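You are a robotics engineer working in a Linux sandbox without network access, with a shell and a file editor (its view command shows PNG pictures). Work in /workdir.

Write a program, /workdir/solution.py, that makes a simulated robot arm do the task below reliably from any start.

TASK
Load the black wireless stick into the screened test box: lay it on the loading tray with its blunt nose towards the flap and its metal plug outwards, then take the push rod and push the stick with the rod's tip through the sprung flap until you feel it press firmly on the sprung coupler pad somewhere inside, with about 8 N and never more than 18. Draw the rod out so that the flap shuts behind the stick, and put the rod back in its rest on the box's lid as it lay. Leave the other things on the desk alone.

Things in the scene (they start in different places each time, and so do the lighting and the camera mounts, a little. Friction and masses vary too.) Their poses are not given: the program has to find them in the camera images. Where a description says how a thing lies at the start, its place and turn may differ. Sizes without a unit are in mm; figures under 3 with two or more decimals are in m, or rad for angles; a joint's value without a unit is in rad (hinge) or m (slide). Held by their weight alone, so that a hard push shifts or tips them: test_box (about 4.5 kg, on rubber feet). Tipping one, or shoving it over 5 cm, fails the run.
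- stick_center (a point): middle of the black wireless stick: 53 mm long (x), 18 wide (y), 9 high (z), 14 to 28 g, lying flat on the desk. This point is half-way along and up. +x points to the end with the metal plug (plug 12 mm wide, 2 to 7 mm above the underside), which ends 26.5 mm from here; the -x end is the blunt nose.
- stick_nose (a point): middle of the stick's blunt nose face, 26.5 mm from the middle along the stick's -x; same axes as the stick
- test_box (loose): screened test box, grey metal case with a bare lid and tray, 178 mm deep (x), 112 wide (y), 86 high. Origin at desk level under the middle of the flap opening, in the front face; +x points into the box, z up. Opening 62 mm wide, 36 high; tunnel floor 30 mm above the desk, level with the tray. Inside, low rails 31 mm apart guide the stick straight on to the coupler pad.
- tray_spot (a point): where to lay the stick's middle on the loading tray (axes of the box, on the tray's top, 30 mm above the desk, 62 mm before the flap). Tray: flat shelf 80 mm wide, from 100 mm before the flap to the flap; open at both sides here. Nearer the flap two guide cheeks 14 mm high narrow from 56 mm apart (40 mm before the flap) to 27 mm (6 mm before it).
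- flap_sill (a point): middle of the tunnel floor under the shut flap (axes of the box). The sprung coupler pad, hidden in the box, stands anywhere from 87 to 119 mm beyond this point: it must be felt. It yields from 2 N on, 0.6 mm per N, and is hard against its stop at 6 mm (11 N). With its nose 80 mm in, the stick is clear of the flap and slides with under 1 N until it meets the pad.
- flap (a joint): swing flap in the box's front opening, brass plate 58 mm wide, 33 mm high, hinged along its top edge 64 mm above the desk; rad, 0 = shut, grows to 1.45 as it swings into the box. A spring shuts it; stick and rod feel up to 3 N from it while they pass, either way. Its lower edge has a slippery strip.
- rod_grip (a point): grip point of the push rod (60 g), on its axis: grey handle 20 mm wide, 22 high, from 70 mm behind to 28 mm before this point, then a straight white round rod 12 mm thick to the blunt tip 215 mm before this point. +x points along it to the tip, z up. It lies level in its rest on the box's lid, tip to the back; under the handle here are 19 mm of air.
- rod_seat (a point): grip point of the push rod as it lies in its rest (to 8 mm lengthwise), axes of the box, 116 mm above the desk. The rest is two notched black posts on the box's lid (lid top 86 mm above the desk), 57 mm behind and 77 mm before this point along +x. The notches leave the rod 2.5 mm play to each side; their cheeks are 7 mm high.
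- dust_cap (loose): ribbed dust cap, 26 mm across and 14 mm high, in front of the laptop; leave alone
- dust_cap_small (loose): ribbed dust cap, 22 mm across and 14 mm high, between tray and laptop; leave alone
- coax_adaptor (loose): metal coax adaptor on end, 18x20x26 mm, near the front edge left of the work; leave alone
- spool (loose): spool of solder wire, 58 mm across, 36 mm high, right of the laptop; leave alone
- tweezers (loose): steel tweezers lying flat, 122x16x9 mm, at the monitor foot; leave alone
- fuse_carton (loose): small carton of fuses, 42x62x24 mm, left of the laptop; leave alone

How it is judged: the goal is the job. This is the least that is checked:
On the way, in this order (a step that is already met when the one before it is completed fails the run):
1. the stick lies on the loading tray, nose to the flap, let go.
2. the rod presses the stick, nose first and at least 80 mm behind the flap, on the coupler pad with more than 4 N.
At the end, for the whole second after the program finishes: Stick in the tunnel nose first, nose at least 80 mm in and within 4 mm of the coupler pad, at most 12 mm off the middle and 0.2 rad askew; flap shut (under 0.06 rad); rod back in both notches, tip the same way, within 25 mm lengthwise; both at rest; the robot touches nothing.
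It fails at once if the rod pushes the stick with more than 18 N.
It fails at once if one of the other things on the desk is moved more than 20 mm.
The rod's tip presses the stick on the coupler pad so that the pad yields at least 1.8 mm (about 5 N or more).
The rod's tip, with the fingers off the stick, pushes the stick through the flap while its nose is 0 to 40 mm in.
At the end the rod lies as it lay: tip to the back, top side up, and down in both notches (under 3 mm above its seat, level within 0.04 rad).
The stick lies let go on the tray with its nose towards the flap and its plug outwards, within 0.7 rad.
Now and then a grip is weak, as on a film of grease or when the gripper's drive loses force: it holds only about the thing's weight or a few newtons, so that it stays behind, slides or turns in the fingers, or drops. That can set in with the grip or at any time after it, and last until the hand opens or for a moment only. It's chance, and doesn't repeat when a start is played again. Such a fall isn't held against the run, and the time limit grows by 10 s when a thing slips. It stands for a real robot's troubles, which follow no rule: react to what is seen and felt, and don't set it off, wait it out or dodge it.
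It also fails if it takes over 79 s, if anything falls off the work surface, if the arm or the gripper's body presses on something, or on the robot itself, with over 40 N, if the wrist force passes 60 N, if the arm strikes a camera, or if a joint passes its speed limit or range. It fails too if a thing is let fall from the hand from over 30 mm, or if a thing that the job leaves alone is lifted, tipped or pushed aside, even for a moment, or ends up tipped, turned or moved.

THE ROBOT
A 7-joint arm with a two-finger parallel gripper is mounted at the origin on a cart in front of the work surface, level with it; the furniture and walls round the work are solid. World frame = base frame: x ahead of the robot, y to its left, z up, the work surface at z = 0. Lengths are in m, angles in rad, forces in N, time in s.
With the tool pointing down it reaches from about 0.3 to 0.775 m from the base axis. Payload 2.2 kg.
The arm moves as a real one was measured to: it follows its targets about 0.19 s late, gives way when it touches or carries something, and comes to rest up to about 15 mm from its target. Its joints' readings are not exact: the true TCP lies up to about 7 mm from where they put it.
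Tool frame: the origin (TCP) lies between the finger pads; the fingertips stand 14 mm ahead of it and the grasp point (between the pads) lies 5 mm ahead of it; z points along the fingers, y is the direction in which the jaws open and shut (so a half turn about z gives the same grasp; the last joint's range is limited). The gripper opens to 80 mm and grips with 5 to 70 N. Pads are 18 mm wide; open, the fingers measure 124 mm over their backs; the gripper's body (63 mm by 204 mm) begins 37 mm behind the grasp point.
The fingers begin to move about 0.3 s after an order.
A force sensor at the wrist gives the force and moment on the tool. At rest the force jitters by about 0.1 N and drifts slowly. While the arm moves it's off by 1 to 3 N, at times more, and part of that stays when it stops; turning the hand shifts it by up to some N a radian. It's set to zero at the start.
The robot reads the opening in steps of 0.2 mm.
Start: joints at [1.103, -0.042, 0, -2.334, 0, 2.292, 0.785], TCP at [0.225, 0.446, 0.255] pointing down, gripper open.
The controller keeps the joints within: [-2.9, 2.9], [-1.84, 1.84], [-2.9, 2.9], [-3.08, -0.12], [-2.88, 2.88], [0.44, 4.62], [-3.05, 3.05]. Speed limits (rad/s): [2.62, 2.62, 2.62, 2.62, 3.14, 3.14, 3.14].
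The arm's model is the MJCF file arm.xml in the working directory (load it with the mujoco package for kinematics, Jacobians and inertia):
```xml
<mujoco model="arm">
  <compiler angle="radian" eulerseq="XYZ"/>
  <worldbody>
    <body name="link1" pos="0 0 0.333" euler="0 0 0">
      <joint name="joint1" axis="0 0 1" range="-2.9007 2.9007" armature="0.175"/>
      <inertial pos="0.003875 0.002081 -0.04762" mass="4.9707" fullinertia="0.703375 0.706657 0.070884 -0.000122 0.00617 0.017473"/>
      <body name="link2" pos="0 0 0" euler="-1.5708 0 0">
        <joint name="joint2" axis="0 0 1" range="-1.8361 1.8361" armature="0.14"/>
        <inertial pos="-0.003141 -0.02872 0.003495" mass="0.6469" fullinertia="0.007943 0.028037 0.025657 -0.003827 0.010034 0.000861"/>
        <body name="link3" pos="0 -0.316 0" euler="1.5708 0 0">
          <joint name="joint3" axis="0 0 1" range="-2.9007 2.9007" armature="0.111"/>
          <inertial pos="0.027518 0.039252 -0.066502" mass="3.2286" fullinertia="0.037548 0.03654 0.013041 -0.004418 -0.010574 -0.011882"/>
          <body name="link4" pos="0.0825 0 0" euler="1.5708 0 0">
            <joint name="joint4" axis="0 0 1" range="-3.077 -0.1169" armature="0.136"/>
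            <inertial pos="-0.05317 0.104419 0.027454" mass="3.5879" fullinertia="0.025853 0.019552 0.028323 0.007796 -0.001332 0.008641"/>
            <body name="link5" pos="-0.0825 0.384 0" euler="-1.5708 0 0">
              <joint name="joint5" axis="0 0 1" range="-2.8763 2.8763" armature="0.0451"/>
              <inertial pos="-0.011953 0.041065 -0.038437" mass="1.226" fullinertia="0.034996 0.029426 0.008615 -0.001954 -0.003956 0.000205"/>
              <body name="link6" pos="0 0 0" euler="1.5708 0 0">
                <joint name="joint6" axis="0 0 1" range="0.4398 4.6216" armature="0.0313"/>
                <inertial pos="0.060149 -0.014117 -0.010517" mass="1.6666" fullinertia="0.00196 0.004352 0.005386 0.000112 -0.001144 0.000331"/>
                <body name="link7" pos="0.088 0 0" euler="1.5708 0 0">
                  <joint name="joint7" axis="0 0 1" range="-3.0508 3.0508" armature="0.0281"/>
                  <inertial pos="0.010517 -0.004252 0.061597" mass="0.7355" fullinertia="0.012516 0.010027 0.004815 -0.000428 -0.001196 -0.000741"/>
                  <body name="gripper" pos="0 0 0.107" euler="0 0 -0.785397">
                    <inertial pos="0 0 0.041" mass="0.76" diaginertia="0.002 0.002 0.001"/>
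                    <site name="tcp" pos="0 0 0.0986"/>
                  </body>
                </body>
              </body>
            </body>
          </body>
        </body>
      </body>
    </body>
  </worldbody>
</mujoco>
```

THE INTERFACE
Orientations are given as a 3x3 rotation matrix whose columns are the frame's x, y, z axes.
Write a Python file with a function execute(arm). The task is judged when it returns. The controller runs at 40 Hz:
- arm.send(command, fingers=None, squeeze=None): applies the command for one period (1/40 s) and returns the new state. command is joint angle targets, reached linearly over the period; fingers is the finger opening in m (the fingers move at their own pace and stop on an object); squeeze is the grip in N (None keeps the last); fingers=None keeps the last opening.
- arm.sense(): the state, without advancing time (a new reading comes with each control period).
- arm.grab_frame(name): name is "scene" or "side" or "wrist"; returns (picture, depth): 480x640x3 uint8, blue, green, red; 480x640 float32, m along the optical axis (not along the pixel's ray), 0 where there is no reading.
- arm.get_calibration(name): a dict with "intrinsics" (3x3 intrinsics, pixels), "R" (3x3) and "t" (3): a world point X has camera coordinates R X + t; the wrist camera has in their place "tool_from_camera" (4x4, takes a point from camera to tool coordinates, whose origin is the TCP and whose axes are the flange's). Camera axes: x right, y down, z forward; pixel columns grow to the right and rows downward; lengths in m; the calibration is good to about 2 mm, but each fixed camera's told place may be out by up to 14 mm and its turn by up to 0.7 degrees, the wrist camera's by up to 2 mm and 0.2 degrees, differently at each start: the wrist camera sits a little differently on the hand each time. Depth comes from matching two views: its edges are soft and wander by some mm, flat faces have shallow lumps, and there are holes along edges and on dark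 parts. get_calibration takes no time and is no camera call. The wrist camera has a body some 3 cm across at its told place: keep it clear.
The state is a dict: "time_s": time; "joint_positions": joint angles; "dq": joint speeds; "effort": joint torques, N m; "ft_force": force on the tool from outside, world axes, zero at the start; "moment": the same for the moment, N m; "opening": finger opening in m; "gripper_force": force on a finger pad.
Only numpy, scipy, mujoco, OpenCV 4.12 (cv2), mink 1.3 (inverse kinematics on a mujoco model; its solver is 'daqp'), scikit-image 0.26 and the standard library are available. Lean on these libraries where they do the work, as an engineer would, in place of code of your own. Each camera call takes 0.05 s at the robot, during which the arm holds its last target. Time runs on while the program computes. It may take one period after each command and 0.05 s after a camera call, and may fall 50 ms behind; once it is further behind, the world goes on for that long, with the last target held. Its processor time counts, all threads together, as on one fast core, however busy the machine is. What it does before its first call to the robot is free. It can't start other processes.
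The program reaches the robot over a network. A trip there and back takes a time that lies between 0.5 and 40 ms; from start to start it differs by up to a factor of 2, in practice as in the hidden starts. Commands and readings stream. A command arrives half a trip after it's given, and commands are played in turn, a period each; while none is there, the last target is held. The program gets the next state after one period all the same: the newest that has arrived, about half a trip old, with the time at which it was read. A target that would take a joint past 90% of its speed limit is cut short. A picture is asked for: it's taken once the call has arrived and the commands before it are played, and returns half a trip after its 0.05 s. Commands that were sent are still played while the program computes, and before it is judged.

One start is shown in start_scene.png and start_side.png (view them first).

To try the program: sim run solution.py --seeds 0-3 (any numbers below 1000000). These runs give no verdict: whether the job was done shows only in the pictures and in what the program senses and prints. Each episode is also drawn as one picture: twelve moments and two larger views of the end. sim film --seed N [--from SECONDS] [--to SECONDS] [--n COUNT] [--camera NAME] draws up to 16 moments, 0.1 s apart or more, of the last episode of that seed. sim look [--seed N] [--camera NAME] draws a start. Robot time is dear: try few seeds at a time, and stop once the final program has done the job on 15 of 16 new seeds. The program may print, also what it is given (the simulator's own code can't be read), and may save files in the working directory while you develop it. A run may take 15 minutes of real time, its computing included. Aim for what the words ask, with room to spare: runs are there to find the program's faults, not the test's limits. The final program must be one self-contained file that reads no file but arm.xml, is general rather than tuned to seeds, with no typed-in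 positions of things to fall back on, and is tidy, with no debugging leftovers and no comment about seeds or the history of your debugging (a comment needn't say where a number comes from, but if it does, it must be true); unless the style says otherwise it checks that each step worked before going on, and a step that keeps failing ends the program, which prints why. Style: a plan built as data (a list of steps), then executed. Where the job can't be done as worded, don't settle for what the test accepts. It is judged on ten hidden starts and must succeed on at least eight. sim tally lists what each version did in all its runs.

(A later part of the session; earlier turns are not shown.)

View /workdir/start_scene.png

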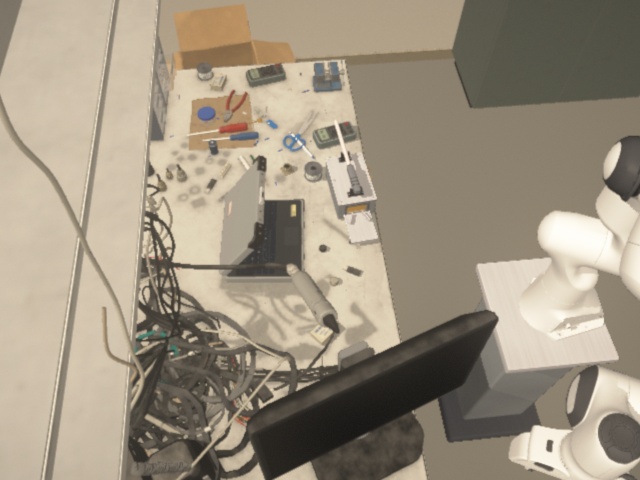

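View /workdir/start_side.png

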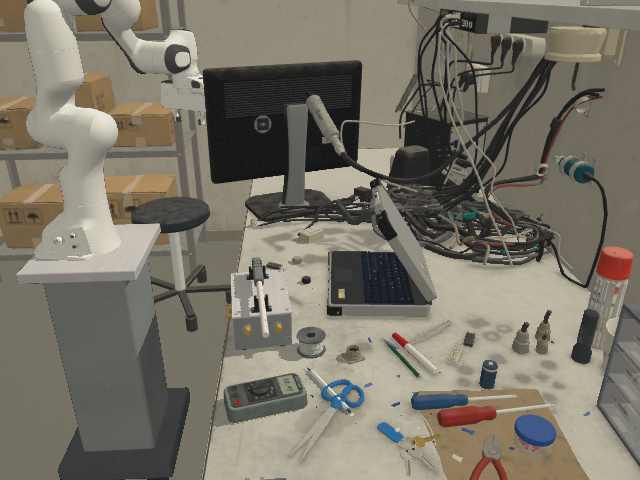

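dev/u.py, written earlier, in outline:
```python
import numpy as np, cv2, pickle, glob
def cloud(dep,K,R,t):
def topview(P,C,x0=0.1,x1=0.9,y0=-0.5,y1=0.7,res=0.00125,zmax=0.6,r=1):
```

```bash
cd /workdir; cat > solution.py <<'E'
"""Load the wireless stick into the screened test box with the push rod.

The job is the list PLAN at the end of this file. Every step checks its own
result; a failed step names the step to resume from. Units: m, rad, N, s.
"""
import itertools
from collections import deque, namedtuple

import cv2
import mink
import mujoco
import numpy as np
from scipy.optimize import least_squares
from scipy.spatial import cKDTree
from scipy.spatial.transform import Rotation
from scipy.stats import siegelslopes
from skimage.measure import find_contours

DT = 1 / 40

# The things, in their own axes.
LID_LENGTH, LID_HALF_WIDTH, LID_Z = 0.178, 0.056, 0.086
TRAY_LENGTH, TRAY_HALF_WIDTH, TRAY_Z, TRAY_SPOT_X = 0.100, 0.040, 0.030, -0.062
PAD_NEAREST, PAD_FARTHEST, PAD_TRAVEL, FLAP_CLEAR = 0.087, 0.119, 0.006, 0.080
SEAT_X, SEAT_Z = 0.087, 0.116
STICK_LENGTH, STICK_WIDTH, STICK_HEIGHT, PLUG_LENGTH = 0.053, 0.018, 0.009, 0.012
ROD_TIP, ROD_RADIUS = 0.215, 0.006
HANDLE_REAR, HANDLE_FRONT, HANDLE_WIDTH, HANDLE_TOP = -0.070, 0.028, 0.020, 0.011

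# The hand. Its frame here is the tool frame moved to the grasp point.
GRASP_AHEAD, FINGERTIP_AHEAD, FULLY_OPEN = 0.005, 0.009, 0.080
PAD_EDGE_X, PAD_ROOT_Z = 0.009, -0.011

# How the job is done.
LOOKOUT = (0.50, -0.09)     # column of free air over the desk, to look and turn the hand in
PRESS_FORCE = 8.0
ROD_TILT = 0.06             # tip down, so that the handle passes over the desk's clutter
TIP_GAP = 0.0015            # air under the rod's tip while it pushes
ROD_LIFT = 0.022


class StepFailed(Exception):
    """A step did not work; `resume` may name a better step to go on from than the plan's."""

    def __init__(self, why, resume=None):
        super().__init__(why)
        self.resume = resume


def require(condition, why, resume=None):
    if not condition:
        raise StepFailed(why, resume)


# --------------------------------------------------------------------------- geometry

def frame(x=0.0, y=0.0, z=0.0, yaw=0.0, pitch=0.0, roll=0.0):
    T = np.eye(4)
    T[:3, :3] = Rotation.from_euler("ZYX", [yaw, pitch, roll]).as_matrix()
    T[:3, 3] = x, y, z
    return T


def apply(T, points):
    return np.asarray(points) @ T[:3, :3].T + T[:3, 3]


def heading(T):
    return np.arctan2(T[1, 0], T[0, 0])


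def wrap(angle):
    return (angle + np.pi) % (2 * np.pi) - np.pi


inv = np.linalg.inv


def hand_pose(T, elbow=0.0):
    """(x, y, z, yaw, pitch, roll, joint 3) of a hand frame, wound to suit the last joint."""
    yaw, pitch, roll = Rotation.from_matrix(T[:3, :3]).as_euler("ZYX")
    middle = np.arctan2(T[1, 3], T[0, 3]) + np.pi / 4
    return np.r_[T[:3, 3], middle + wrap(yaw - middle), pitch, roll % (2 * np.pi), elbow]


def raised(pose, dz):
    return pose + np.array([0, 0, dz, 0, 0, 0, 0])


def blend(points, durations, overlap=0.4):
    """Samples of a path through `points`: minimum-jerk legs that overlap at the corners."""
    points, durations = np.array(points), np.array(durations)
    shared = overlap * np.minimum(durations[:-1], durations[1:])
    starts = np.r_[0, np.cumsum(durations[:-1] - shared)]
    times = np.arange(DT, starts[-1] + durations[-1] + DT, DT)
    u = np.clip((times[:, None] - starts) / durations, 0, 1)
    return points[0] + (10 * u**3 - 15 * u**4 + 6 * u**5) @ np.diff(points, axis=0)


def leg_time(distance, speed, acceleration):
    return max(1.875 * distance / speed, np.sqrt(5.77 * distance / acceleration), 0.2)


# --------------------------------------------------------------------------- the arm

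class Kinematics:
    """The arm's model, with the estimated errors of its joint readings."""

    # Spheres (x, y, z, radius) that cover the outer links.
    LINK_SPHERES = {
        "link4": [(0, 0, 0.04, 0.07), (-0.08, 0.08, 0, 0.065)],
        "link5": [(0, 0, -0.22, 0.06), (0, 0.05, -0.17, 0.05), (0, 0.08, -0.12, 0.04),
                  (0, 0.09, -0.06, 0.04), (0, 0.075, 0, 0.055)],
        "link6": [(0, 0, 0, 0.055), (0.088, 0.03, 0, 0.055), (0.088, -0.01, 0, 0.055)],
        "link7": [(0, 0, 0.075, 0.048), (0.045, 0.045, 0.085, 0.025)],
    }
    BODY_SPHERES = [(x, y, z, 0.016) for x in (-0.016, 0.016) for z in (-0.053, -0.085)
                    for y in np.linspace(-0.088, 0.088, 8)]

    def __init__(self, camera_place):
        self.model = mujoco.MjModel.from_xml_path("arm.xml")
        self.data = mujoco.MjData(self.model)
        self.offsets = np.zeros(7)
        self.hand_spheres = np.array(self.BODY_SPHERES + [(*camera_place, 0.024)])
        self.configuration = mink.Configuration(self.model)
        self.hand_task = mink.FrameTask("tcp", "site", 1.0, 0.5)
        self.elbow_task = mink.PostureTask(self.model, cost=np.eye(7)[2])

    def hand(self, q, offsets=None):
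        self.data.qpos[:] = q + (self.offsets if offsets is None else offsets)
        mujoco.mj_kinematics(self.model, self.data)
        T = np.eye(4)
        T[:3, :3] = self.data.site_xmat[0].reshape(3, 3)
        T[:3, 3] = self.data.site_xpos[0] + GRASP_AHEAD * T[:3, 2]
        return T

    def solve(self, pose, seed=None):
        """Joint readings that give a hand pose."""
        if seed is None:
            azimuth = np.arctan2(pose[1], pose[0])
            last = np.clip(np.pi / 4 + azimuth - pose[3], -3, 3)
            seed = np.array([azimuth - pose[6], 0.3, pose[6], -2.0, 0, 2.3, last])
        tcp = frame(*pose[:6])
        tcp[:3, 3] -= GRASP_AHEAD * tcp[:3, 2]
        self.hand_task.set_target(mink.SE3.from_matrix(tcp))
        self.elbow_task.set_target(np.eye(7)[2] * (pose[6] + self.offsets[2]))
        self.configuration.update(seed + self.offsets)
        for _ in range(20):
            step = mink.solve_ik(self.configuration, [self.hand_task, self.elbow_task],
                                 1.0, "daqp", damping=1e-6)
            size = np.abs(step).max()
            self.configuration.integrate_inplace(step, 0.4 / max(size, 0.4))
            if size < 2e-4:
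                break
        return self.configuration.q - self.offsets

    def reaches(self, pose, q):
        low, high = self.model.jnt_range.T
        return (np.abs(self.hand(q) - frame(*pose[:6])).max() < 1e-3
                and np.all(q > low + 0.12) and np.all(q < high - 0.12))

    def spheres(self, q):
        """Centres and radii of the spheres round the outer links, hand and camera."""
        centres = [apply(self.hand(q), self.hand_spheres[:, :3])]
        radii = [self.hand_spheres[:, 3]]
        for name, spheres in self.LINK_SPHERES.items():
            body, spheres = self.data.body(name), np.array(spheres)
            centres.append(spheres[:, :3] @ body.xmat.reshape(3, 3).T + body.xpos)
            radii.append(spheres[:, 3])
        return np.vstack(centres), np.concatenate(radii)


class Robot:
    """Accurate motion on top of the arm's soft impedance controller.

    Each target is displaced so that the controller's springs also supply the torque for
    damping, inertia, joint friction and any load; a slow integrator takes up the rest.
    """

    FLANGE_STIFFNESS = np.diag([400.0, 400, 400, 15, 15, 15])
    FLANGE_DAMPING = np.diag([37.0, 37, 37, 2, 2, 2])
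    JOINT_STIFFNESS = np.diag([40.0, 30, 50, 25, 35, 25, 10])
    JOINT_DAMPING = np.diag([4.0, 6, 5, 5, 3, 2, 1])
    FRICTION = 0.9 * np.array([0.65, 0.97, 0.5, 0.8, 0.8, 0.81, 0.35])
    TORQUE_BIAS = np.array([0, -0.43, 0, -0.44, 0, -0.27, 0])
    LAG = 3                 # periods from a command to the reading that shows it
    COLLISION_FORCE = 30.0

    def __init__(self, arm, kinematics):
        self.arm, self.kin = arm, kinematics
        self.state = arm.sense()
        self.reference = deque([self.q.copy()] * (self.LAG + 1), maxlen=self.LAG + 1)
        self.forces = deque([self.state["ft_force"]], maxlen=8)
        self.integral = np.zeros(7)
        self.fingers, self.squeeze = FULLY_OPEN, 20.0

    @property
    def q(self):
        return self.state["joint_positions"]

    @property
    def hand(self):
        return self.kin.hand(self.q)

    @property
    def pose(self):
        """The pose last asked for."""
        q = self.reference[-1]
        pose = hand_pose(self.kin.hand(q), q[2])
        rough_yaw = np.pi / 4 + np.arctan2(pose[1], pose[0]) - q[6]
        pose[3] = rough_yaw + wrap(pose[3] - rough_yaw)
        return pose

    def force(self, samples=3):
        return np.mean(list(self.forces)[-samples:], axis=0)

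    def step(self, q, load=None):
        """Follow the reference for one period; `load` is a (point, force) to exert."""
        model, data, past = self.kin.model, self.kin.data, self.reference
        past.append(q)
        speed = (q - past[-2]) / DT
        acceleration = (q - 2 * past[-2] + past[-3]) / DT**2
        error = past[0] - self.q

        data.qpos[:] = q
        mujoco.mj_forward(model, data)
        flange, J, torque = model.body("gripper").id, np.zeros((6, 7)), np.zeros(7)
        mujoco.mj_jacBody(model, data, J[:3], J[3:], flange)
        stiffness = J.T @ self.FLANGE_STIFFNESS @ J + self.JOINT_STIFFNESS
        damping = J.T @ self.FLANGE_DAMPING @ J + self.JOINT_DAMPING

        calm = 1 / (1 + (np.abs(speed).max() / 0.15) ** 2)
        self.integral += 2.0 * calm * DT * stiffness @ np.clip(error, -0.003, 0.003)
        self.integral = np.clip(self.integral, -2, 2)
        mujoco.mj_mulM(model, data, torque, np.clip(acceleration, -8, 8))
        torque += damping @ speed + self.TORQUE_BIAS + self.integral
        torque += self.FRICTION * np.clip((speed + 4 * error) / 0.004, -1, 1)
        if load is not None:
            mujoco.mj_applyFT(model, data, load[1], np.zeros(3), load[0], flange, torque)

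        command = q + 0.6 * np.clip(error, -0.02, 0.02) + np.linalg.solve(stiffness, torque)
        command = np.clip(command, *(model.jnt_range + [0.03, -0.03]).T)
        self.state = self.arm.send(command, fingers=self.fingers, squeeze=self.squeeze)
        self.forces.append(self.state["ft_force"])
        require(np.linalg.norm(self.force()) < self.COLLISION_FORCE,
                "the hand ran into something", resume="stop")

    def follow(self, pose, load=None):
        self.step(self.kin.solve(pose, self.reference[-1]), load)

    def wait(self, seconds):
        for _ in range(round(seconds / DT)):
            self.step(self.reference[-1])

    def settle(self, tolerance=0.0015, patience=0.8):
        """Wait until the joints stand still at their reference."""
        for _ in range(round(patience / DT)):
            self.step(self.reference[-1])
            if (np.abs(self.reference[-1] - self.q).max() < tolerance
                    and np.abs(self.state["dq"]).max() < 0.01):
                break

    def move_joints(self, *targets):
        points = [self.reference[-1], *targets]
        times = [leg_time(np.abs(leg).max(), 1.6, 4.0) for leg in np.diff(points, axis=0)]
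        for q in blend(points, times):
            self.step(q)

    def move(self, *poses, speed=0.5, acceleration=1.2, watch=None):
        points = [self.pose, *poses]
        times = [max(leg_time(np.linalg.norm(leg[:3]), speed, acceleration),
                     leg_time(abs(leg[3]), 2.0, 5.0), leg_time(np.abs(leg[4:]).max(), 0.9, 2.5))
                 for leg in np.diff(points, axis=0)]
        for pose in blend(points, times):
            self.follow(pose)
            if watch:
                watch()

    def lower(self, distance, touch_force, speed=0.02):
        """Go straight down until something is felt or `distance` is covered; True if felt."""
        self.settle(tolerance=0.003, patience=0.4)
        self.wait(0.1)
        start, zero = self.pose, self.force(5)
        drops = np.r_[np.arange(0, distance, speed * DT), [distance] * (self.LAG + 1)]
        for drop in drops:
            self.follow(raised(start, -drop))
            if self.force(2)[2] - zero[2] > touch_force:
                self.follow(raised(start, self.hand[2, 3] - start[2]))
                return True
        return False

    def grip(self, squeeze):
        """Close the fingers and return the opening at which they stop."""
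        self.fingers, self.squeeze = 0.0, squeeze
        self.wait(0.35)
        openings = deque(maxlen=5)
        for _ in range(60):
            self.wait(DT)
            openings.append(self.state["opening"])
            if len(openings) == 5 and np.ptp(openings) < 3e-4 and openings[-1] < 0.026:
                break
        return self.state["opening"]

    def release(self, opening):
        self.fingers = opening
        for _ in range(60):
            self.wait(DT)
            if self.state["opening"] > opening - 0.003:
                return
        raise StepFailed("the fingers did not open", resume="stop")


# --------------------------------------------------------------------------- seeing

class View:
    """One picture with depth, and the camera's pose in the world."""

    def __init__(self, picture, depth, intrinsics, camera):
        self.picture, self.depth, self.K, self.camera = picture, depth, intrinsics, camera
        self.across = ((np.arange(depth.shape[1]) - self.K[0, 2]) / self.K[0, 0]).astype("f4")
        self.down = ((np.arange(depth.shape[0]) - self.K[1, 2]) / self.K[1, 1]).astype("f4")

    def points(self, mask=None, stride=1):
        """World points of the pixels that have a reading."""
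        valid = self.depth > 0 if mask is None else (self.depth > 0) & mask
        rows, columns = (stride * index for index in np.nonzero(valid[::stride, ::stride]))
        d = self.depth[rows, columns]
        return apply(self.camera, np.c_[self.across[columns] * d, self.down[rows] * d, d])

    def solid_points(self, roughness, stride):
        """World points without the false ones that are smeared over depth edges."""
        depth = np.where(self.depth > 0, self.depth, cv2.dilate(self.depth, np.ones((3, 3))))
        spread = cv2.morphologyEx(depth, cv2.MORPH_GRADIENT, np.ones((3, 3)))
        return self.points((spread < roughness * depth) & (depth > 0.13), stride)

    def heights(self):
        """World height of each pixel; NaN where there is no reading."""
        a, b, c, z = self.camera[2].astype("f4")
        heights = z + self.depth * (a * self.across + b * self.down[:, None] + c)
        return np.where(self.depth > 0, heights, np.nan)

    def on_plane(self, pixels, z):
        """Where the rays of (column, row) pixels meet the height z."""
        rays = np.c_[pixels, np.ones(len(pixels))] @ (self.camera[:3, :3] @ inv(self.K)).T
        return self.camera[:3, 3] + rays * ((z - self.camera[2, 3]) / rays[:, 2])[:, None]

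    def raster(self, image, plane, size, pitch):
        """`image` resampled on the xy plane of the frame `plane`, centred on its origin."""
        grid = np.array([[pitch, 0, -pitch * (size[0] - 1) / 2],
                         [0, pitch, -pitch * (size[1] - 1) / 2], [0, 0, 0], [0, 0, 1]])
        return cv2.warpPerspective(image, self.K @ (inv(self.camera) @ plane)[:3] @ grid, size,
                                   flags=cv2.INTER_LINEAR | cv2.WARP_INVERSE_MAP,
                                   borderMode=cv2.BORDER_REPLICATE)

    def level(self, reach):
        """Tilt and raise the camera's pose so that the desk comes to lie in z = 0."""
        points = self.points(stride=5)
        points = points[np.abs(points[:, 2]) < reach]
        require(len(points) > 300, "the desk is not in sight")
        terms = np.c_[points[:, :2] - self.camera[:2, 3], np.ones(len(points))]
        plane = np.array([0, 0, np.percentile(points[:, 2], 35)])
        for share in (0.5, 0.3, 0.2, 0.15, 0.1, 0.1):
            flat = np.abs(points[:, 2] - terms @ plane) < share * reach
            plane = np.linalg.lstsq(terms[flat], points[flat, 2], rcond=None)[0]
        self.camera[:3, :3] = (Rotation.from_rotvec([-plane[1], plane[0], 0]).as_matrix()
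                               @ self.camera[:3, :3])
        self.camera[2, 3] -= plane[2]


def thinned(points, pitch):
    cells = np.round(points / pitch).astype(np.int64) @ [1 << 40, 1 << 20, 1]
    return points[np.unique(cells, return_index=True)[1]]


def spot_box(view):
    """Rough pose of the box: a plateau of the lid's size, with the tray at one end."""
    pitch, corner = 0.005, np.array([0.25, -0.8])
    points = view.solid_points(0.03, 1)
    cells = np.round((points[:, :2] - corner) / pitch).astype(int)
    high = (np.all((cells >= 0) & (cells < (110, 320)), axis=1)
            & (points[:, 2] > LID_Z - 0.015) & (points[:, 2] < SEAT_Z + 0.02))
    mask = np.zeros((320, 110), np.uint8)
    mask[cells[high, 1], cells[high, 0]] = 1
    mask = cv2.morphologyEx(mask, cv2.MORPH_CLOSE, np.ones((3, 3)))
    mask = cv2.morphologyEx(mask, cv2.MORPH_OPEN, np.ones((9, 9)))
    points = points[::3]
    best, best_score = None, 0.4
    for outline in cv2.findContours(mask, cv2.RETR_EXTERNAL, cv2.CHAIN_APPROX_SIMPLE)[0]:
        centre, _, degrees = cv2.minAreaRect(outline)
        for quarter in range(4):
            box = (frame(*(corner + pitch * np.array(centre)), 0, np.radians(degrees + 90 * quarter))
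                   @ frame(-LID_LENGTH / 2))
            x, y, z = apply(inv(box), points).T
            lid = z[(x > 0.01) & (x < LID_LENGTH - 0.01) & (np.abs(np.abs(y) - 0.035) < 0.012)]
            tray = z[(x > 0.015 - TRAY_LENGTH) & (x < -0.02) & (np.abs(y) < 0.03)]
            if min(len(lid), len(tray)) > 20:
                score = np.mean(np.abs(lid - LID_Z) < 0.015) * np.mean(np.abs(tray - TRAY_Z) < 0.012)
                if score > best_score:
                    best, best_score = box, score
    require(best is not None, "the test box is not to be seen")
    return best


def outline_error(points, box):
    """Distance of rim points of the lid or tray outside their outline; box = (x, y, yaw)."""
    c, s = np.cos(box[2]), np.sin(box[2])
    x, y = ((points[:, :2] - box[:2]) @ [[c, -s], [s, c]]).T
    lid = np.maximum(np.abs(x - LID_LENGTH / 2) - LID_LENGTH / 2, np.abs(y) - LID_HALF_WIDTH)
    tray = np.maximum(-x - TRAY_LENGTH, np.abs(y) - TRAY_HALF_WIDTH) + (x > -0.012)
    return np.where(points[:, 2] > (LID_Z + TRAY_Z) / 2, lid, tray)


def box_rim(view, guess, tolerance):
    """Points on the rims of the lid and tray, and the box pose that fits them."""
    heights, step, rim = view.heights(), 0.005, []
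    for z, middle, half in ((LID_Z, LID_LENGTH / 2, (LID_LENGTH / 2, LID_HALF_WIDTH)),
                            (TRAY_Z, 0.0, (TRAY_LENGTH, TRAY_HALF_WIDTH))):
        side = (np.abs(heights - z) < step).astype("f4") - (heights < z - step)
        side = cv2.GaussianBlur(side, (0, 0), 1.5)
        window = np.ones((7, 7))
        edge = (cv2.dilate(side, window) > 0.6) & (cv2.erode(side, window) < -0.6)
        pixels = np.vstack([np.zeros((0, 2)), *find_contours(side, 1e-3, mask=edge)])[:, ::-1]
        # Where a wall faces the camera, the edge found lies on that wall, below the top.
        part = inv(frame(*guess[:2], 0, guess[2]) @ frame(middle))
        local, eye = apply(part, view.on_plane(pixels, z))[:, :2], apply(part, view.camera[:3, 3])
        axis = np.argmax(np.abs(local) - half, axis=1)
        along = local[np.arange(len(local)), axis]
        rim.append(view.on_plane(pixels, z - step * ((eye[axis] - along) * along > 0)))
    rim, box = np.vstack(rim), guess
    while True:
        near = rim[np.abs(outline_error(rim, box)) < tolerance]
        require(len(near) > 150, "the box's outline is not to be seen")
        box = least_squares(lambda b: outline_error(near, b), box, loss="soft_l1",
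                            f_scale=0.001, max_nfev=8).x
        if tolerance < 0.004:
            return near, box
        tolerance *= 0.6


def stick_zones(pitch, yaw, size):
    """Masks of the stick's black body and of a ring round it, each summing to one."""
    v, u = (np.mgrid[:size, :size] - (size - 1) / 2) * pitch
    x, y = u * np.cos(yaw) + v * np.sin(yaw), v * np.cos(yaw) - u * np.sin(yaw)
    outside = np.maximum(np.abs(x) - (STICK_LENGTH - PLUG_LENGTH) / 2, np.abs(y) - STICK_WIDTH / 2)
    body = np.clip(0.5 - outside / pitch, 0, 1)
    ring = np.clip(0.5 + (0.006 - outside) / pitch, 0, 1) - body
    return (body / body.sum()).astype("f4"), (ring / ring.sum()).astype("f4")


def find_stick(view, place, span):
    """Frame of the stick's underside, lying within `span` of `place` on that frame's plane.

    The body is a dark block of known size and height; the plug is raised and bright.
    """
    heights = view.heights() - np.float32(place[2, 3])
    known = np.isfinite(heights).astype("f4")
    filled = (cv2.GaussianBlur(np.nan_to_num(heights), (0, 0), 2.5)
              / (cv2.GaussianBlur(known, (0, 0), 2.5) + 1e-6))
    heights = np.where(known > 0, heights, filled)
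    shade = np.log(cv2.cvtColor(view.picture, cv2.COLOR_BGR2GRAY).astype("f4") + 10)

    def maps(around, size, pitch):
        return [view.raster(image, around @ frame(z=0.006), (size, size), pitch)
                for image in (heights, shade)]

    def match(around, reach, pitch, yaws):
        kernel = 2 * int(0.032 / pitch) + 1
        h, s = maps(around, kernel + 2 * int(reach / pitch), pitch)
        level = np.exp(-((h - STICK_HEIGHT) / 0.004) ** 2)
        bare = np.exp(-(h / 0.004) ** 2)
        best = (-np.inf,)
        for yaw in yaws:
            body, ring = stick_zones(pitch, yaw, kernel)
            top, free, contrast = (cv2.matchTemplate(image, zone, cv2.TM_CCORR) for image, zone
                                   in ((level, body), (bare, ring), (s, ring - body)))
            score = top * free * np.tanh(contrast / 0.6)
            _, peak, _, cell = cv2.minMaxLoc(score)
            if peak > best[0]:
                best = peak, (np.array(cell) - (len(score) - 1) / 2) * pitch, yaw
        return best[0], around @ frame(*best[1], 0, best[2])

    _, body = match(place, span, 0.002, np.arange(0, np.pi, np.pi / 18))
    _, body = match(body, 0.004, 0.001, np.linspace(-0.15, 0.15, 7))
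    score, body = match(body, 0.0015, 0.0005, np.linspace(-0.04, 0.04, 7))
    if score < 0.2:
        return None

    body_shade = np.median(maps(body, 13, 0.001)[1])
    ends = [body, body @ frame(yaw=np.pi)]
    evidence = []
    for end in ends:
        h, s = maps(end @ frame(STICK_LENGTH / 2), 9, 0.001)
        evidence.append(np.mean(np.exp(-((h - 0.007) / 0.003) ** 2)
                                * np.clip((s - body_shade) / 0.4, 0, 1)))
    print("   stick score", round(score, 2), np.round(evidence, 2))
    if max(evidence) < 1.5 * min(evidence) + 0.05:
        return None
    return ends[np.argmax(evidence)] @ frame(PLUG_LENGTH / 2)


def find_handle(view, guess):
    """The rod's frame, from the profile of its handle's top in the xz plane of `guess`."""
    window = np.zeros(view.depth.shape, bool)
    window[:450, 230:410] = True
    x, y, z = apply(inv(guess), view.points(window, 2)).T
    near = (np.abs(y) < 0.004) & (x > -0.12) & (x < 0.03) & (np.abs(z) < 0.06)
    x, z = x[near], z[near]
    middle = np.flatnonzero((x > -0.045) & (x < 0.005) & (z > -0.025))
    if len(middle) < 30:
        return None
    middle = middle[::1 + len(middle) // 60]
    slope, height = siegelslopes(z[middle], x[middle])
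    for tolerance in (0.002, 0.001):
        top = np.abs(z - height - slope * x) < tolerance
        slope, height = np.polyfit(x[top], z[top], 1)
    rod = frame(z=height, pitch=-np.arctan(slope)) @ frame(z=-HANDLE_TOP)
    along, _, up = apply(inv(rod), np.c_[x, 0 * x, z]).T
    along = np.sort(along[np.abs(up - HANDLE_TOP) < 0.004])
    if np.ptp(along) < 0.03:
        return None
    return guess @ rod @ frame(along[3] - HANDLE_REAR)


class Survey:
    """Joint offsets, camera mount and box pose, fitted to all wrist pictures so far."""

    PRIOR = np.r_[[0.008] * 7, [0.0005] * 3, [0.002] * 3]

    def __init__(self, kinematics, mount):
        self.kin, self.told_mount, self.mount = kinematics, mount.copy(), mount
        self.unknowns = np.zeros(16)
        self.sightings = []

    @property
    def box(self):
        x, y, yaw = self.unknowns[13:]
        return frame(x, y, 0, yaw)

    def centre_on_fingers(self, view):
        """Shift the camera's mount until the open finger pads are seen where they are."""
        points = view.points(view.depth < 0.14)
        x, y, z = points.T
        pads = (np.abs(x) < 0.014) & (np.abs(np.abs(y) - 0.044) < 0.008) & (np.abs(z + 0.004) < 0.011)
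        faces = pads & (np.abs(x) < 0.005) & (np.abs(z + 0.002) < 0.004)
        roots = pads & (np.abs(x) < 0.005) & (np.abs(np.abs(y) - 0.0445) < 0.002) & (z < -0.007)
        edges = pads & (x > 0.005) & (np.abs(np.abs(y) - 0.0445) < 0.002) & (z > -0.007) & (z < 0)
        parts = faces & (y > 0), faces & (y < 0), roots, edges
        require(min(part.sum() for part in parts) > 20, "the fingers are not to be seen")
        shift = np.array([np.median(x[edges]) - PAD_EDGE_X,
                          (np.median(y[parts[0]]) + np.median(y[parts[1]])) / 2,
                          np.median(z[roots]) - PAD_ROOT_Z])
        print("   mount", (shift * 1e3).round(2))
        self.told_mount[:3, 3] -= np.clip(shift, -0.0025, 0.0025)
        self.mount = self.told_mount.copy()

    def _mount(self, unknowns):
        error = np.eye(4)
        error[:3, :3], error[:3, 3] = cv2.Rodrigues(unknowns[10:13])[0], unknowns[7:10]
        return error @ self.told_mount

    def _residuals(self, unknowns):
        residuals, mount = [unknowns[:13] / self.PRIOR], self._mount(unknowns)
        for q, desk, rim in self.sightings:
            camera = self.kin.hand(q, unknowns[:7]) @ mount
            residuals.append((camera[2] - desk) / (0.001, 0.001, 0.001, 0.0004))
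            if len(rim):
                residuals.append(outline_error(apply(camera, rim), unknowns[13:]) / 0.003)
        return np.concatenate(residuals)

    def add(self, q, view, box_tolerance):
        """Take in the desk (and the box, given a tolerance) and correct the view's pose."""
        view.level(0.015)
        rim = np.zeros((0, 3))
        if box_tolerance:
            rim, self.unknowns[13:] = box_rim(view, self.unknowns[13:], box_tolerance)
            rim = rim[np.abs(outline_error(rim, self.unknowns[13:])) < 0.004]
            rim = apply(inv(view.camera), rim[::1 + len(rim) // 100])
        self.sightings.append((q, view.camera[2].copy(), rim))
        self.unknowns = least_squares(self._residuals, self.unknowns, loss="soft_l1", f_scale=2,
                                      x_scale=0.005, max_nfev=4).x
        self.kin.offsets, self.mount = self.unknowns[:7].copy(), self._mount(self.unknowns)
        view.camera = self.kin.hand(q) @ self.mount
        view.level(0.015)


# --------------------------------------------------------------------------- the job

class Job:
    """What is known about the scene, and the steps that work on it."""

    def __init__(self, arm):
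        self.arm = arm
        calibration = arm.get_calibration("wrist")
        self.intrinsics = calibration["intrinsics"]
        mount = frame(z=-GRASP_AHEAD) @ calibration["tool_from_camera"]
        self.kin = Kinematics(mount[:3, 3])
        self.robot = Robot(arm, self.kin)
        self.survey = Survey(self.kin, mount)
        self.furniture = self.clutter = None        # obstacle points, tall and low
        self.stick = self.stick_in_hand = None
        self.rod = self.rod_in_hand = self.rod_as_gripped = None
        self.elbow = 0.0
        self.pressed = False

    @property
    def box(self):
        return self.survey.box

    # ---- looking

    def fixed_view(self, name):
        calibration = self.arm.get_calibration(name)
        camera = np.eye(4)
        camera[:3, :3], camera[:3, 3] = calibration["R"], calibration["t"]
        return View(*self.arm.grab_frame(name), calibration["intrinsics"], inv(camera))

    def hand_view(self):
        """A wrist picture in the hand's own frame."""
        return View(*self.arm.grab_frame("wrist"), self.intrinsics, self.survey.mount.copy())

    def look(self, box_tolerance=None):
        """A wrist picture in the world, taken at rest and added to the survey."""
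        self.robot.settle(tolerance=0.01)
        view = self.hand_view()
        self.robot.wait(DT)
        view.camera = self.robot.hand @ view.camera
        self.survey.add(self.robot.q.copy(), view, box_tolerance)
        return view

    def note_clutter(self, view):
        points = view.solid_points(0.025, 3)
        points = points[(points[:, 2] > 0.015) & (points[:, 2] < 0.2)]
        if self.clutter is not None:
            points = np.vstack([points, self.clutter.data])
        self.clutter = cKDTree(thinned(points, 0.005))

    # ---- choosing poses

    def clearance(self, q):
        """Room round the arm, less an allowance for the fixed cameras' errors."""
        centres, radii = self.kin.spheres(q)
        return min((tree.query(centres, distance_upper_bound=0.2)[0] - radii).min() - allowance
                   for tree, allowance in ((self.furniture, 0.025), (self.clutter, 0.0))
                   if tree is not None)

    def roomiest(self, options, poses_of, what):
        """The first option whose poses leave ample room, or else the roomiest one."""
        best, best_room = None, -0.01
        for option in options:
            room = np.inf
            for pose in poses_of(option):
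                q = self.kin.solve(pose)
                room = min(room, self.clearance(q) if self.kin.reaches(pose, q) else -np.inf)
                if room <= best_room:
                    break
            else:
                best, best_room = option, room
                if room > 0.015:
                    break
        require(best is not None, f"there is no room to take {what}", resume="stop")
        print("   room", round(best_room, 3), best)
        return best

    def over_box(self):
        """The pose from which the camera sees tray, flap and rod."""
        return hand_pose(self.box @ frame(0.01, 0, 0.22, np.pi, 0, np.pi))

    def in_lookout(self, pose, z):
        return np.r_[LOOKOUT, z, pose[3:]]

    def tray_spot(self):
        return self.box @ frame(TRAY_SPOT_X, 0, TRAY_Z, np.pi)

    def holding_rod(self, rod_in_box, rod_in_hand=None):
        """The hand's pose that puts the rod at a frame of the box."""
        held = self.rod_in_hand if rod_in_hand is None else rod_in_hand
        return hand_pose(self.box @ rod_in_box @ inv(held), self.elbow)

    @staticmethod
    def tip_at(x, gap, y=0.0):
        """The tilted rod's frame with its tip `gap` above the tray."""
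        return frame(x, y, TRAY_Z + ROD_RADIUS + gap, pitch=ROD_TILT) @ frame(-ROD_TIP)

    def rod_now(self):
        return inv(self.box) @ self.robot.hand @ self.rod_in_hand

    def tip_now(self):
        return apply(self.rod_now(), [ROD_TIP, 0, 0])

    # ---- steps: getting there

    def map_desk(self):
        self.survey.centre_on_fingers(self.hand_view())
        scene, side = self.fixed_view("scene"), self.fixed_view("side")
        points = np.vstack([view.solid_points(0.015, 2) for view in (scene, side)])
        distance = np.hypot(points[:, 0], points[:, 1])
        points = thinned(points[(points[:, 0] > 0.2) & (distance < 0.95) & (points[:, 2] > 0.16)], 0.01)
        centres, radii = self.kin.spheres(self.robot.q)
        gaps = np.linalg.norm(points[:, None] - centres, axis=2) - radii
        points = points[gaps.min(axis=1) > 0.07]
        neighbours = cKDTree(points).query_ball_point(points, 0.02, return_length=True)
        self.furniture = cKDTree(points[neighbours >= 5])
        scene.level(0.04)
        box = spot_box(scene)
        self.survey.unknowns[13:] = *box[:2, 3], heading(box)

    def fly_to_box(self):
        """Swing over whatever stands between the start and the box."""
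        start, goal = self.robot.pose, self.over_box()
        azimuths = np.arctan2(start[1], start[0]), np.arctan2(goal[1], goal[0])
        for z in np.arange(0.35, 0.7, 0.04):
            path = [self.kin.solve(np.r_[0.33 * np.cos(a), 0.33 * np.sin(a), z, yaw, goal[4:]])
                    for a, yaw in zip(azimuths, (start[3], azimuths[1] + 1.0))]
            path.append(self.kin.solve(goal))
            if all(self.clearance(q) > 0.05 for q in blend([self.robot.q, *path], [0.3] * 3)):
                self.robot.move_joints(*path)
                return
        raise StepFailed("there is no free way to the box", resume="stop")

    def measure_box(self):
        self.note_clutter(self.look(box_tolerance=0.04))

    # ---- steps: the stick

    def search_stick(self):
        robot = self.robot
        robot.fingers = FULLY_OPEN
        for yaw, pitch, z in ((np.pi / 2, -0.1, 0.30), (0.0, 0.0, 0.26)):
            goal = np.r_[LOOKOUT, z, yaw, pitch, np.pi, 0]
            low = robot.pose[2] < 0.18
            robot.move(*([self.in_lookout(robot.pose, 0.2)] if low else []), goal)
            view = self.look(box_tolerance=0.012 if yaw else None)
            self.note_clutter(view)
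            self.stick = find_stick(view, frame(*LOOKOUT), 0.22)
            if self.stick is None:
                self.stick = find_stick(view, self.tray_spot(), 0.05)
            if self.stick is not None:
                return
        raise StepFailed("the stick is not to be seen")

    def pick_stick(self):
        robot = self.robot

        def grasp(turn, lean):
            height = 0.0012 + FINGERTIP_AHEAD * np.cos(lean) + PAD_EDGE_X * abs(np.sin(lean))
            return frame(-0.004, 0, height, turn, lean, np.pi)

        def poses(option):
            turn, lean, elbow = option
            take = hand_pose(self.stick @ grasp(turn, lean), elbow)
            lay = hand_pose(self.tray_spot() @ grasp(turn, lean))
            return lay, take, raised(take, 0.06)

        options = sorted(itertools.product((0, np.pi), (0, -0.2, 0.2, -0.4, 0.4), (0, -0.5, 0.5)),
                         key=lambda o: 0.05 * o[0] + abs(o[1]) + 0.3 * abs(o[2]))
        option = self.roomiest(options, poses, "the stick")
        hover = poses(option)[2]
        robot.fingers = 0.06
        robot.move(self.in_lookout(hover, 0.17), hover)
        stick = find_stick(self.look(), self.stick, 0.015)
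        require(stick is not None, "the stick is not where it was seen")
        turned = abs(wrap(heading(stick) - heading(self.stick)))
        self.stick = stick
        require(turned < 0.4, "the stick lies another way round", resume="pick up the stick")

        take = poses(option)[1]
        take[3] = hover[3] + wrap(take[3] - hover[3])
        robot.fingers = 0.034
        robot.move(raised(take, 0.035), raised(take, 0.012), acceleration=0.6)
        if robot.lower(0.012, touch_force=3.0, speed=0.025):
            short = robot.hand[2, 3] - take[2]
            print("   touched", short)
            robot.move(raised(robot.pose, 0.001 if short < 0.004 else 0.06))
            require(short < 0.004, "the fingers came down on something")
        opening = robot.grip(30.0)
        self.stick_in_hand = inv(robot.hand) @ self.stick
        self.stick_in_hand[1, 3] = 0.0
        if abs(opening - STICK_WIDTH) > 0.003:
            robot.release(0.034)
            robot.move(hover)
            raise StepFailed(f"the fingers closed to {opening * 1e3:.1f} mm, not on the stick")
        robot.move(hover, acceleration=0.8)
        self.check_stick_held()

    def check_stick_held(self):
        require(self.robot.state["opening"] > STICK_WIDTH / 3, "the stick slipped from the fingers")

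    def lay_stick(self):
        robot = self.robot
        lay = hand_pose(self.tray_spot() @ inv(self.stick_in_hand))
        above = raised(lay, 0.06)
        robot.move(self.in_lookout(robot.pose, above[2]), self.in_lookout(above, above[2]),
                   above, raised(lay, 0.02), acceleration=0.9, watch=self.check_stick_held)
        robot.move(raised(lay, 0.006), watch=self.check_stick_held)
        felt = robot.lower(0.009, touch_force=1.5, speed=0.015)
        print("   laid", felt, robot.hand[2, 3] - lay[2])
        robot.release(0.034)
        robot.move(raised(lay, 0.12), self.over_box())
        robot.fingers = 0.06

    def check_stick_on_tray(self):
        view = self.look(box_tolerance=0.006)
        self.stick = find_stick(view, self.tray_spot(), 0.04)
        require(self.stick is not None, "the stick is not on the tray")
        off = inv(self.tray_spot()) @ self.stick
        print(f"stick on the tray: {off[0, 3] * 1e3:.1f} mm along, {off[1, 3] * 1e3:.1f} mm across, "
              f"{heading(off):.3f} rad askew")
        require(abs(off[0, 3]) < 0.015 and abs(off[1, 3]) < 0.005 and abs(heading(off)) < 0.15,
                "the stick lies askew on the tray", resume="pick up the stick")
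        self.rod = self.rod_in_rest(view)

    # ---- steps: the rod

    def rod_in_rest(self, view):
        """The rod's frame in the box's axes, checked to lie level and down in its notches."""
        rod = find_handle(view, self.box @ frame(SEAT_X, 0, SEAT_Z))
        require(rod is not None, "the rod is not in its rest", resume="stop")
        rod = inv(self.box) @ rod
        print(f"rod in its rest: {(rod[0, 3] - SEAT_X) * 1e3:.1f} mm along, "
              f"{(rod[2, 3] - SEAT_Z) * 1e3:.1f} mm up, slope {rod[2, 0]:.3f}")
        return frame(rod[0, 3], 0, SEAT_Z)

    def feel_rod(self):
        """Update where the rod sits in the hand; fail if it has slipped far."""
        self.check_rod_held()
        rod = find_handle(self.hand_view(), self.rod_in_hand)
        require(rod is not None, "the rod is not in the hand", resume="stop")
        slip = inv(self.rod_as_gripped) @ rod @ self.handle_error
        print("   in hand", (slip[:3, 3] * 1e3).round(2), slip[2, 0].round(4))
        self.rod_in_hand = rod @ self.handle_error
        require(np.linalg.norm(slip[:3, 3]) < 0.008 and abs(slip[2, 0]) < 0.03,
                "the rod slipped in the fingers")

    def check_rod_held(self):
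        require(self.robot.state["opening"] > ROD_RADIUS, "the rod fell from the fingers",
                resume="stop")

    def take_rod(self):
        robot = self.robot

        def held(lean):
            return inv(frame(0, 0, 0, np.pi, lean, np.pi))

        def poses(option):
            lean, self.elbow = option
            return [self.holding_rod(rod, held(lean)) for rod in
                    (self.tip_at(-TRAY_LENGTH, 0), self.tip_at(-TRAY_LENGTH, 0.07), self.rod)]

        options = sorted(itertools.product((0, -0.1, -0.2, -0.3, -0.4), (0, -0.3, -0.6)),
                         key=lambda o: abs(o[0]) + 0.4 * abs(o[1]))
        option = self.roomiest(options, poses, "the rod")
        take = poses(option)[2]
        robot.fingers = 0.044
        robot.move(raised(take, 0.05), take, acceleration=0.8)
        robot.settle()
        opening = robot.grip(60.0)
        robot.settle()
        self.rod_in_hand = self.rod_as_gripped = held(option[0])
        seen = find_handle(self.hand_view(), self.rod_in_hand)
        require(seen is not None and abs(opening - HANDLE_WIDTH) < 0.003,
                f"the fingers closed to {opening * 1e3:.1f} mm, not on the handle")
        level = inv(robot.hand) @ self.box @ self.rod
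        level[1] = seen[1]
        self.handle_error = inv(seen) @ level
        print("   handle err", (self.handle_error[:3, 3] * 1e3).round(2), self.handle_error[2, 0].round(4))
        self.rod_in_hand = self.rod_as_gripped = level
        robot.move(raised(take, ROD_LIFT), acceleration=0.4)
        self.feel_rod()

    def line_up_rod(self):
        robot = self.robot
        plug = apply(inv(self.box) @ self.stick, [STICK_LENGTH / 2, 0, 0])
        start = plug[0] - 0.009
        high = self.holding_rod(frame(start - ROD_TIP, 0, SEAT_Z + ROD_LIFT))
        robot.move(high, self.holding_rod(self.tip_at(start, 0.025, plug[1])),
                   acceleration=0.8, watch=self.check_rod_held)
        self.look()
        self.feel_rod()
        robot.move(self.holding_rod(self.tip_at(start, 0.003, plug[1])), acceleration=0.3)
        robot.move(self.holding_rod(self.tip_at(plug[0] + 0.006, 0.003, plug[1])), speed=0.04)
        felt = robot.lower(0.008, touch_force=0.8, speed=0.008)
        gap = self.tip_now()[2] - TRAY_Z - ROD_RADIUS
        print("   tip touch", felt, gap)
        require(felt and abs(gap) < 0.004, "the rod's tip did not find the tray")
        self.floor = gap

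    def push_stick(self):
        robot = self.robot
        x, y0, _ = self.tip_now()
        x0, axis = x, self.box[:3, 0]

        def pose():
            y = np.interp(x, (x0, x0 + 0.04), (y0, 0.0))
            return self.holding_rod(self.tip_at(x, self.floor + TIP_GAP, y), held)

        def advance(speed):
            nonlocal x, load
            x += speed * DT
            load += 0.3 * (0.7 * np.clip(push(), 0, PRESS_FORCE) - load)
            robot.follow(pose(), (apply(self.box, self.tip_now()), load * axis))
            self.check_rod_held()

        def push(samples=3):
            return (zero - robot.force(samples)) @ axis

        held, load = self.rod_in_hand, 0.0
        robot.move(pose())
        robot.wait(0.25)
        zero = robot.force(6)
        for tick in itertools.count(1):
            left = FLAP_CLEAR - STICK_LENGTH - x
            if left < 0:
                break
            advance(min(0.03, 0.004 * tick, 0.012 + 2 * left))
            require(push() < 8, "the stick jams on its way in")
            if tick % 24 == 0:
                self.feel_rod()
        steady = 0
        for tick in range(1, 400):
            advance(np.clip(0.003 * (PRESS_FORCE + 0.3 - push()), -0.01, 0.012))
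            steady = steady + 1 if abs(push(6) - PRESS_FORCE) < 0.7 else 0
            if steady >= 12:
                break
            require(self.tip_now()[0] + STICK_LENGTH < PAD_FARTHEST + PAD_TRAVEL + 0.006,
                    "the coupler pad was not felt")
            if tick % 30 == 0 and push() < 6:
                self.feel_rod()
        force, depth = push(8), self.tip_now()[0] + STICK_LENGTH
        for _ in range(30):
            advance(-0.012)
        print(f"pressed with {force:.1f} N, nose {depth * 1e3:.0f} mm in; let off: {push():.1f} N")
        require(steady >= 12, "the push did not build up")
        require(depth > PAD_NEAREST - 0.003, "the stick stopped short of the coupler pad")
        self.pressed = True

    def draw_rod_out(self):
        robot = self.robot
        tip = self.tip_now()
        if tip[2] < LID_Z and tip[0] > -0.03:
            back = robot.pose
            back[:3] += (-0.04 - tip[0]) * self.box[:3, 0]
            robot.move(back, speed=0.09, acceleration=0.3, watch=self.check_rod_held)
        self.feel_rod()

    def return_rod(self):
        robot = self.robot
        above = frame(z=ROD_LIFT) @ self.rod
        rising = above.copy()
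        rising[0, 3] = self.rod_now()[0, 3]
        robot.move(self.holding_rod(rising), self.holding_rod(above), acceleration=0.8,
                   watch=self.check_rod_held)
        self.look()
        self.feel_rod()
        seat = self.holding_rod(self.rod)
        robot.move(raised(seat, 0.012), acceleration=0.4)
        felt = robot.lower(0.015, touch_force=2.0, speed=0.015)
        print("   seated", felt, robot.hand[2, 3] - seat[2])
        robot.release(0.044)
        robot.move(raised(seat, 0.06), self.over_box())

    def inspect(self):
        view = self.look(box_tolerance=0.006)
        self.rod = self.rod_in_rest(view)


Step = namedtuple("Step", "name action resume tries")

PLAN = [
    Step("map the desk", Job.map_desk, "map the desk", 3),
    Step("fly to the box", Job.fly_to_box, "stop", 1),
    Step("measure the box", Job.measure_box, "measure the box", 3),
    Step("find the stick", Job.search_stick, "find the stick", 2),
    Step("pick up the stick", Job.pick_stick, "find the stick", 4),
    Step("lay the stick on the tray", Job.lay_stick, "find the stick", 3),
    Step("check the stick on the tray", Job.check_stick_on_tray, "find the stick", 3),
    Step("take the rod", Job.take_rod, "stop", 3),
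    Step("line the rod up", Job.line_up_rod, "stop", 3),
    Step("push the stick in", Job.push_stick, "draw the rod out", 3),
    Step("draw the rod out", Job.draw_rod_out, "stop", 3),
    Step("put the rod back", Job.return_rod, "stop", 3),
    Step("inspect", Job.inspect, "stop", 3),
]


def execute(arm):
    job = Job(arm)
    names = [step.name for step in PLAN]
    failures = dict.fromkeys(names, 0)
    index = 0
    while index < len(PLAN):
        step = PLAN[index]
        print(f"{job.robot.state['time_s']:5.1f} s  {step.name}")
        try:
            step.action(job)
            index += 1
        except StepFailed as failure:
            failures[step.name] += 1
            resume = failure.resume or step.resume
            if resume == "stop" or failures[step.name] >= step.tries:
                print(f"Giving up at '{step.name}': {failure}.")
                return
            print(f"'{step.name}' failed: {failure}; going on from '{resume}'.")
            index = names.index(resume)
    print("Done.")
E
cat > dev/t0.py <<'E'
import sys,os,time;os.chdir('/workdir');sys.path.insert(0,'/workdir')
from u import *
from solution import *
np.set_printoptions(suppress=True,precision=3,linewidth=170)
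class A:
    def __init__(s,d):s.d=d
    def get_calibration(s,n):return s.d[n][1]
    def grab_frame(s,n):return s.d[n][0]
    def sense(s):return s.d['s'] if 's' in s.d else s.d['log'][0][1]
for f in sorted(glob.glob('data/p[01]*')):
    d=pickle.load(open(f,'rb'));j=Job(A(d));t=time.time();j.map_desk();print(f,j.survey.unknowns[13:],time.time()-t,len(j.furniture.data))
    j.robot.move_joints=lambda *p:print([j.kin.hand(q)[:3,3] for q in p]);t=time.time();j.fly_to_box();print(time.time()-t)
    if 'fr' in d:
        for i in (3,0,1,2,5,4):
            fr,s=d['fr'][i];q=s['joint_positions'];v=View(*fr,j.intrinsics,j.kin.hand(q)@j.survey.mount);t=time.time()
            j.survey.add(q,v,{3:0.04,0:0.012,2:0.012,4:0.012}.get(i));t1=time.time();j.note_clutter(v);t2=time.time();st=find_stick(v,frame(*LOOKOUT),0.22);t3=time.time()
            print(i,j.survey.unknowns*1e3,np.array([t1-t,t2-t1,t3-t2]),None if st is None else (st[:3,3],heading(st)))
            if i==3:j.rod_in_rest(v)
for p in ([.5,.09,.05],[.45,.09,.05],[.56,.09,.05],[.58,.06,.01]):
  print(p)
  for el in (0,-.3,-.6,-1,.5):
    j.clutter=None;print(el,np.array([j.clearance(j.kin.solve(np.r_[p,1.57,l,np.pi,el])) for l in (0,-.1,-.2,-.3,-.4)]))
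E
cd dev; OMP_NUM_THREADS=1 python t0.py
```

```text
   mount [-0.69 -0.62 -0.23]
data/p0_0_959.pkl [ 0.538 -0.331 -1.521] 0.12967872619628906 2561
[array([0.149, 0.295, 0.51 ]), array([ 0.279, -0.177,  0.51 ]), array([ 0.538, -0.341,  0.22 ])]
0.039096832275390625
   mount [-0.18  0.9  -0.24]
data/p0_1_957.pkl [ 0.485 -0.241 -1.571] 0.09363579750061035 2577
[array([0.149, 0.295, 0.51 ]), array([ 0.293, -0.152,  0.51 ]), array([ 0.485, -0.251,  0.22 ])]
0.06631946563720703
   mount [-2.13  0.92  1.01]
data/p0_2_956.pkl [ 0.479 -0.348 -1.616] 0.2265946865081787 2764
[array([0.149, 0.295, 0.51 ]), array([ 0.264, -0.198,  0.51 ]), array([ 0.478, -0.358,  0.22 ])]
0.04144024848937988
   mount [-1.6   1.38 -0.02]
data/p0_3_955.pkl [ 0.497 -0.266 -1.571] 0.11433839797973633 2860
[array([0.149, 0.295, 0.51 ]), array([ 0.289, -0.16 ,  0.51 ]), array([ 0.497, -0.276,  0.22 ])]
0.0405426025390625
   mount [-1.6   1.38 -0.02]
data/p1_0_1202.pkl [ 0.497 -0.266 -1.571] 0.10467028617858887 2860
[array([0.149, 0.295, 0.51 ]), array([ 0.289, -0.16 ,  0.51 ]), array([ 0.497, -0.276,  0.22 ])]
0.04100775718688965
3 [    0.        7.953    42.139     0.419    98.961    17.819     3.148     0.003    -0.004     0.202    -5.847     6.326     0.197   541.833  -230.542 -1680.987] [0.046 0.006 0.236] None
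rod in its rest: 20.5 mm along, 1.4 mm up, slope 0.006
   stick score 0.37 [0.66 0.03]
0 [    0.        7.953    42.139     0.419    98.961    17.819     3.148     0.003    -0.004     0.202    -5.847     6.326     0.197   518.256  -240.386 -1658.332] [0.039 0.006 0.23 ] (array([0.591, 0.014, 0.   ]), np.float64(0.8359979593304981))
   stick score 0.38 [0.18 0.01]
1 [    0.        7.953    42.139     0.419    98.961    17.819     3.148     0.003    -0.004     0.202    -5.847     6.326     0.197   518.256  -240.386 -1658.332] [0.015 0.006 0.229] (array([0.58, 0.01, 0.  ]), np.float64(0.7993312926638315))
2 [    0.        7.953    42.139     0.419    98.961    17.819     3.148     0.003    -0.004     0.202    -5.847     6.326     0.197   520.258  -242.474 -1674.109] [0.037 0.007 0.219] None
   stick score 0.46 [0.89 0.01]
5 [    0.        7.953    42.139     0.419    98.961    17.819     3.148     0.003    -0.004     0.202    -5.847     6.326     0.197   520.258  -242.474 -1674.109] [0.014 0.006 0.224] (array([0.583, 0.011, 0.   ]), np.float64(0.7993312926638315))
   stick score 0.35 [0.59 0.01]
4 [    0.        7.953    42.139     0.419    98.961    17.819     3.148     0.003    -0.004     0.202    -5.847     6.326     0.197   529.038  -240.176 -1676.165] [0.038 0.007 0.23 ] (array([0.605, 0.009, 0.   ]), np.float64(0.7247983674643984))
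   mount [-0.64 -0.72 -0.28]
data/p1_1_1201.pkl [ 0.538 -0.331 -1.521] 0.11894893646240234 2648
[array([0.149, 0.295, 0.51 ]), array([ 0.279, -0.177,  0.51 ]), array([ 0.538, -0.341,  0.22 ])]
0.040429115295410156
3 [    0.       11.122    40.999    -4.596    96.261     9.245     3.045     0.002    -0.003     0.161    -5.221     6.461     0.19    541.569  -292.745 -1487.11 ] [0.049 0.006 0.317] None
rod in its rest: 11.2 mm along, 0.2 mm up, slope 0.000
   stick score 0.27 [0.   0.05]
0 [    0.       11.122    40.999    -4.596    96.261     9.245     3.045     0.002    -0.003     0.161    -5.221     6.461     0.19    522.581  -302.415 -1461.979] [0.068 0.01  0.357] None
   stick score 0.49 [0.96 0.01]
1 [    0.       11.122    40.999    -4.596    96.261     9.245     3.045     0.002    -0.003     0.161    -5.221     6.461     0.19    522.581  -302.415 -1461.979] [0.027 0.01  0.384] (array([0.478, 0.071, 0.   ]), np.float64(2.292261360925962))
2 [    0.       11.122    40.999    -4.596    96.261     9.245     3.045     0.002    -0.003     0.161    -5.221     6.461     0.19    522.076  -306.479 -1469.395] [0.068 0.013 0.243] None
   stick score 0.55 [0.94 0.01]
5 [    0.       11.122    40.999    -4.596    96.261     9.245     3.045     0.002    -0.003     0.161    -5.221     6.461     0.19    522.076  -306.479 -1469.395] [0.023 0.008 0.269] (array([0.482, 0.072, 0.   ]), np.float64(2.295594694259295))
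4 [    0.       11.122    40.999    -4.596    96.261     9.245     3.045     0.002    -0.003     0.161    -5.221     6.461     0.19    530.823  -304.375 -1465.389] [0.058 0.009 0.278] None
[0.5, 0.09, 0.05]
0 [-0.055 -0.05  -0.041 -0.022 -0.   ]
-0.3 [-0.063 -0.057 -0.05  -0.033 -0.009]
-0.6 [-0.071 -0.069 -0.059 -0.045 -0.028]
-1 [-0.072 -0.064 -0.062 -0.069 -0.066]
0.5 [-0.008 -0.009 -0.013 -0.009  0.002]
[0.45, 0.09, 0.05]
0 [-0.044 -0.057 -0.056 -0.035 -0.012]
-0.3 [-0.071 -0.07  -0.058 -0.041 -0.016]
-0.6 [-0.077 -0.072 -0.061 -0.05  -0.028]
-1 [-0.073 -0.073 -0.063 -0.07  -0.054]
0.5 [ 0.001 -0.004 -0.02  -0.028 -0.013]
[0.56, 0.09, 0.05]
0 [-0.039 -0.036 -0.022 -0.008 -0.006]
-0.3 [-0.062 -0.052 -0.037 -0.023 -0.016]
-0.6 [-0.068 -0.072 -0.059 -0.041 -0.022]
-1 [-0.075 -0.07  -0.077 -0.078 -0.07 ]
0.5 [-0.016 -0.016 -0.012 -0.004  0.006]
[0.58, 0.06, 0.01]
0 [-0.007 -0.002  0.002  0.006  0.016]
-0.3 [-0.038 -0.025 -0.018 -0.005  0.01 ]
-0.6 [-0.067 -0.058 -0.04  -0.025 -0.011]
-1 [-0.065 -0.071 -0.079 -0.08  -0.081]
0.5 [0.021 0.018 0.022 0.024 0.03 ]
```

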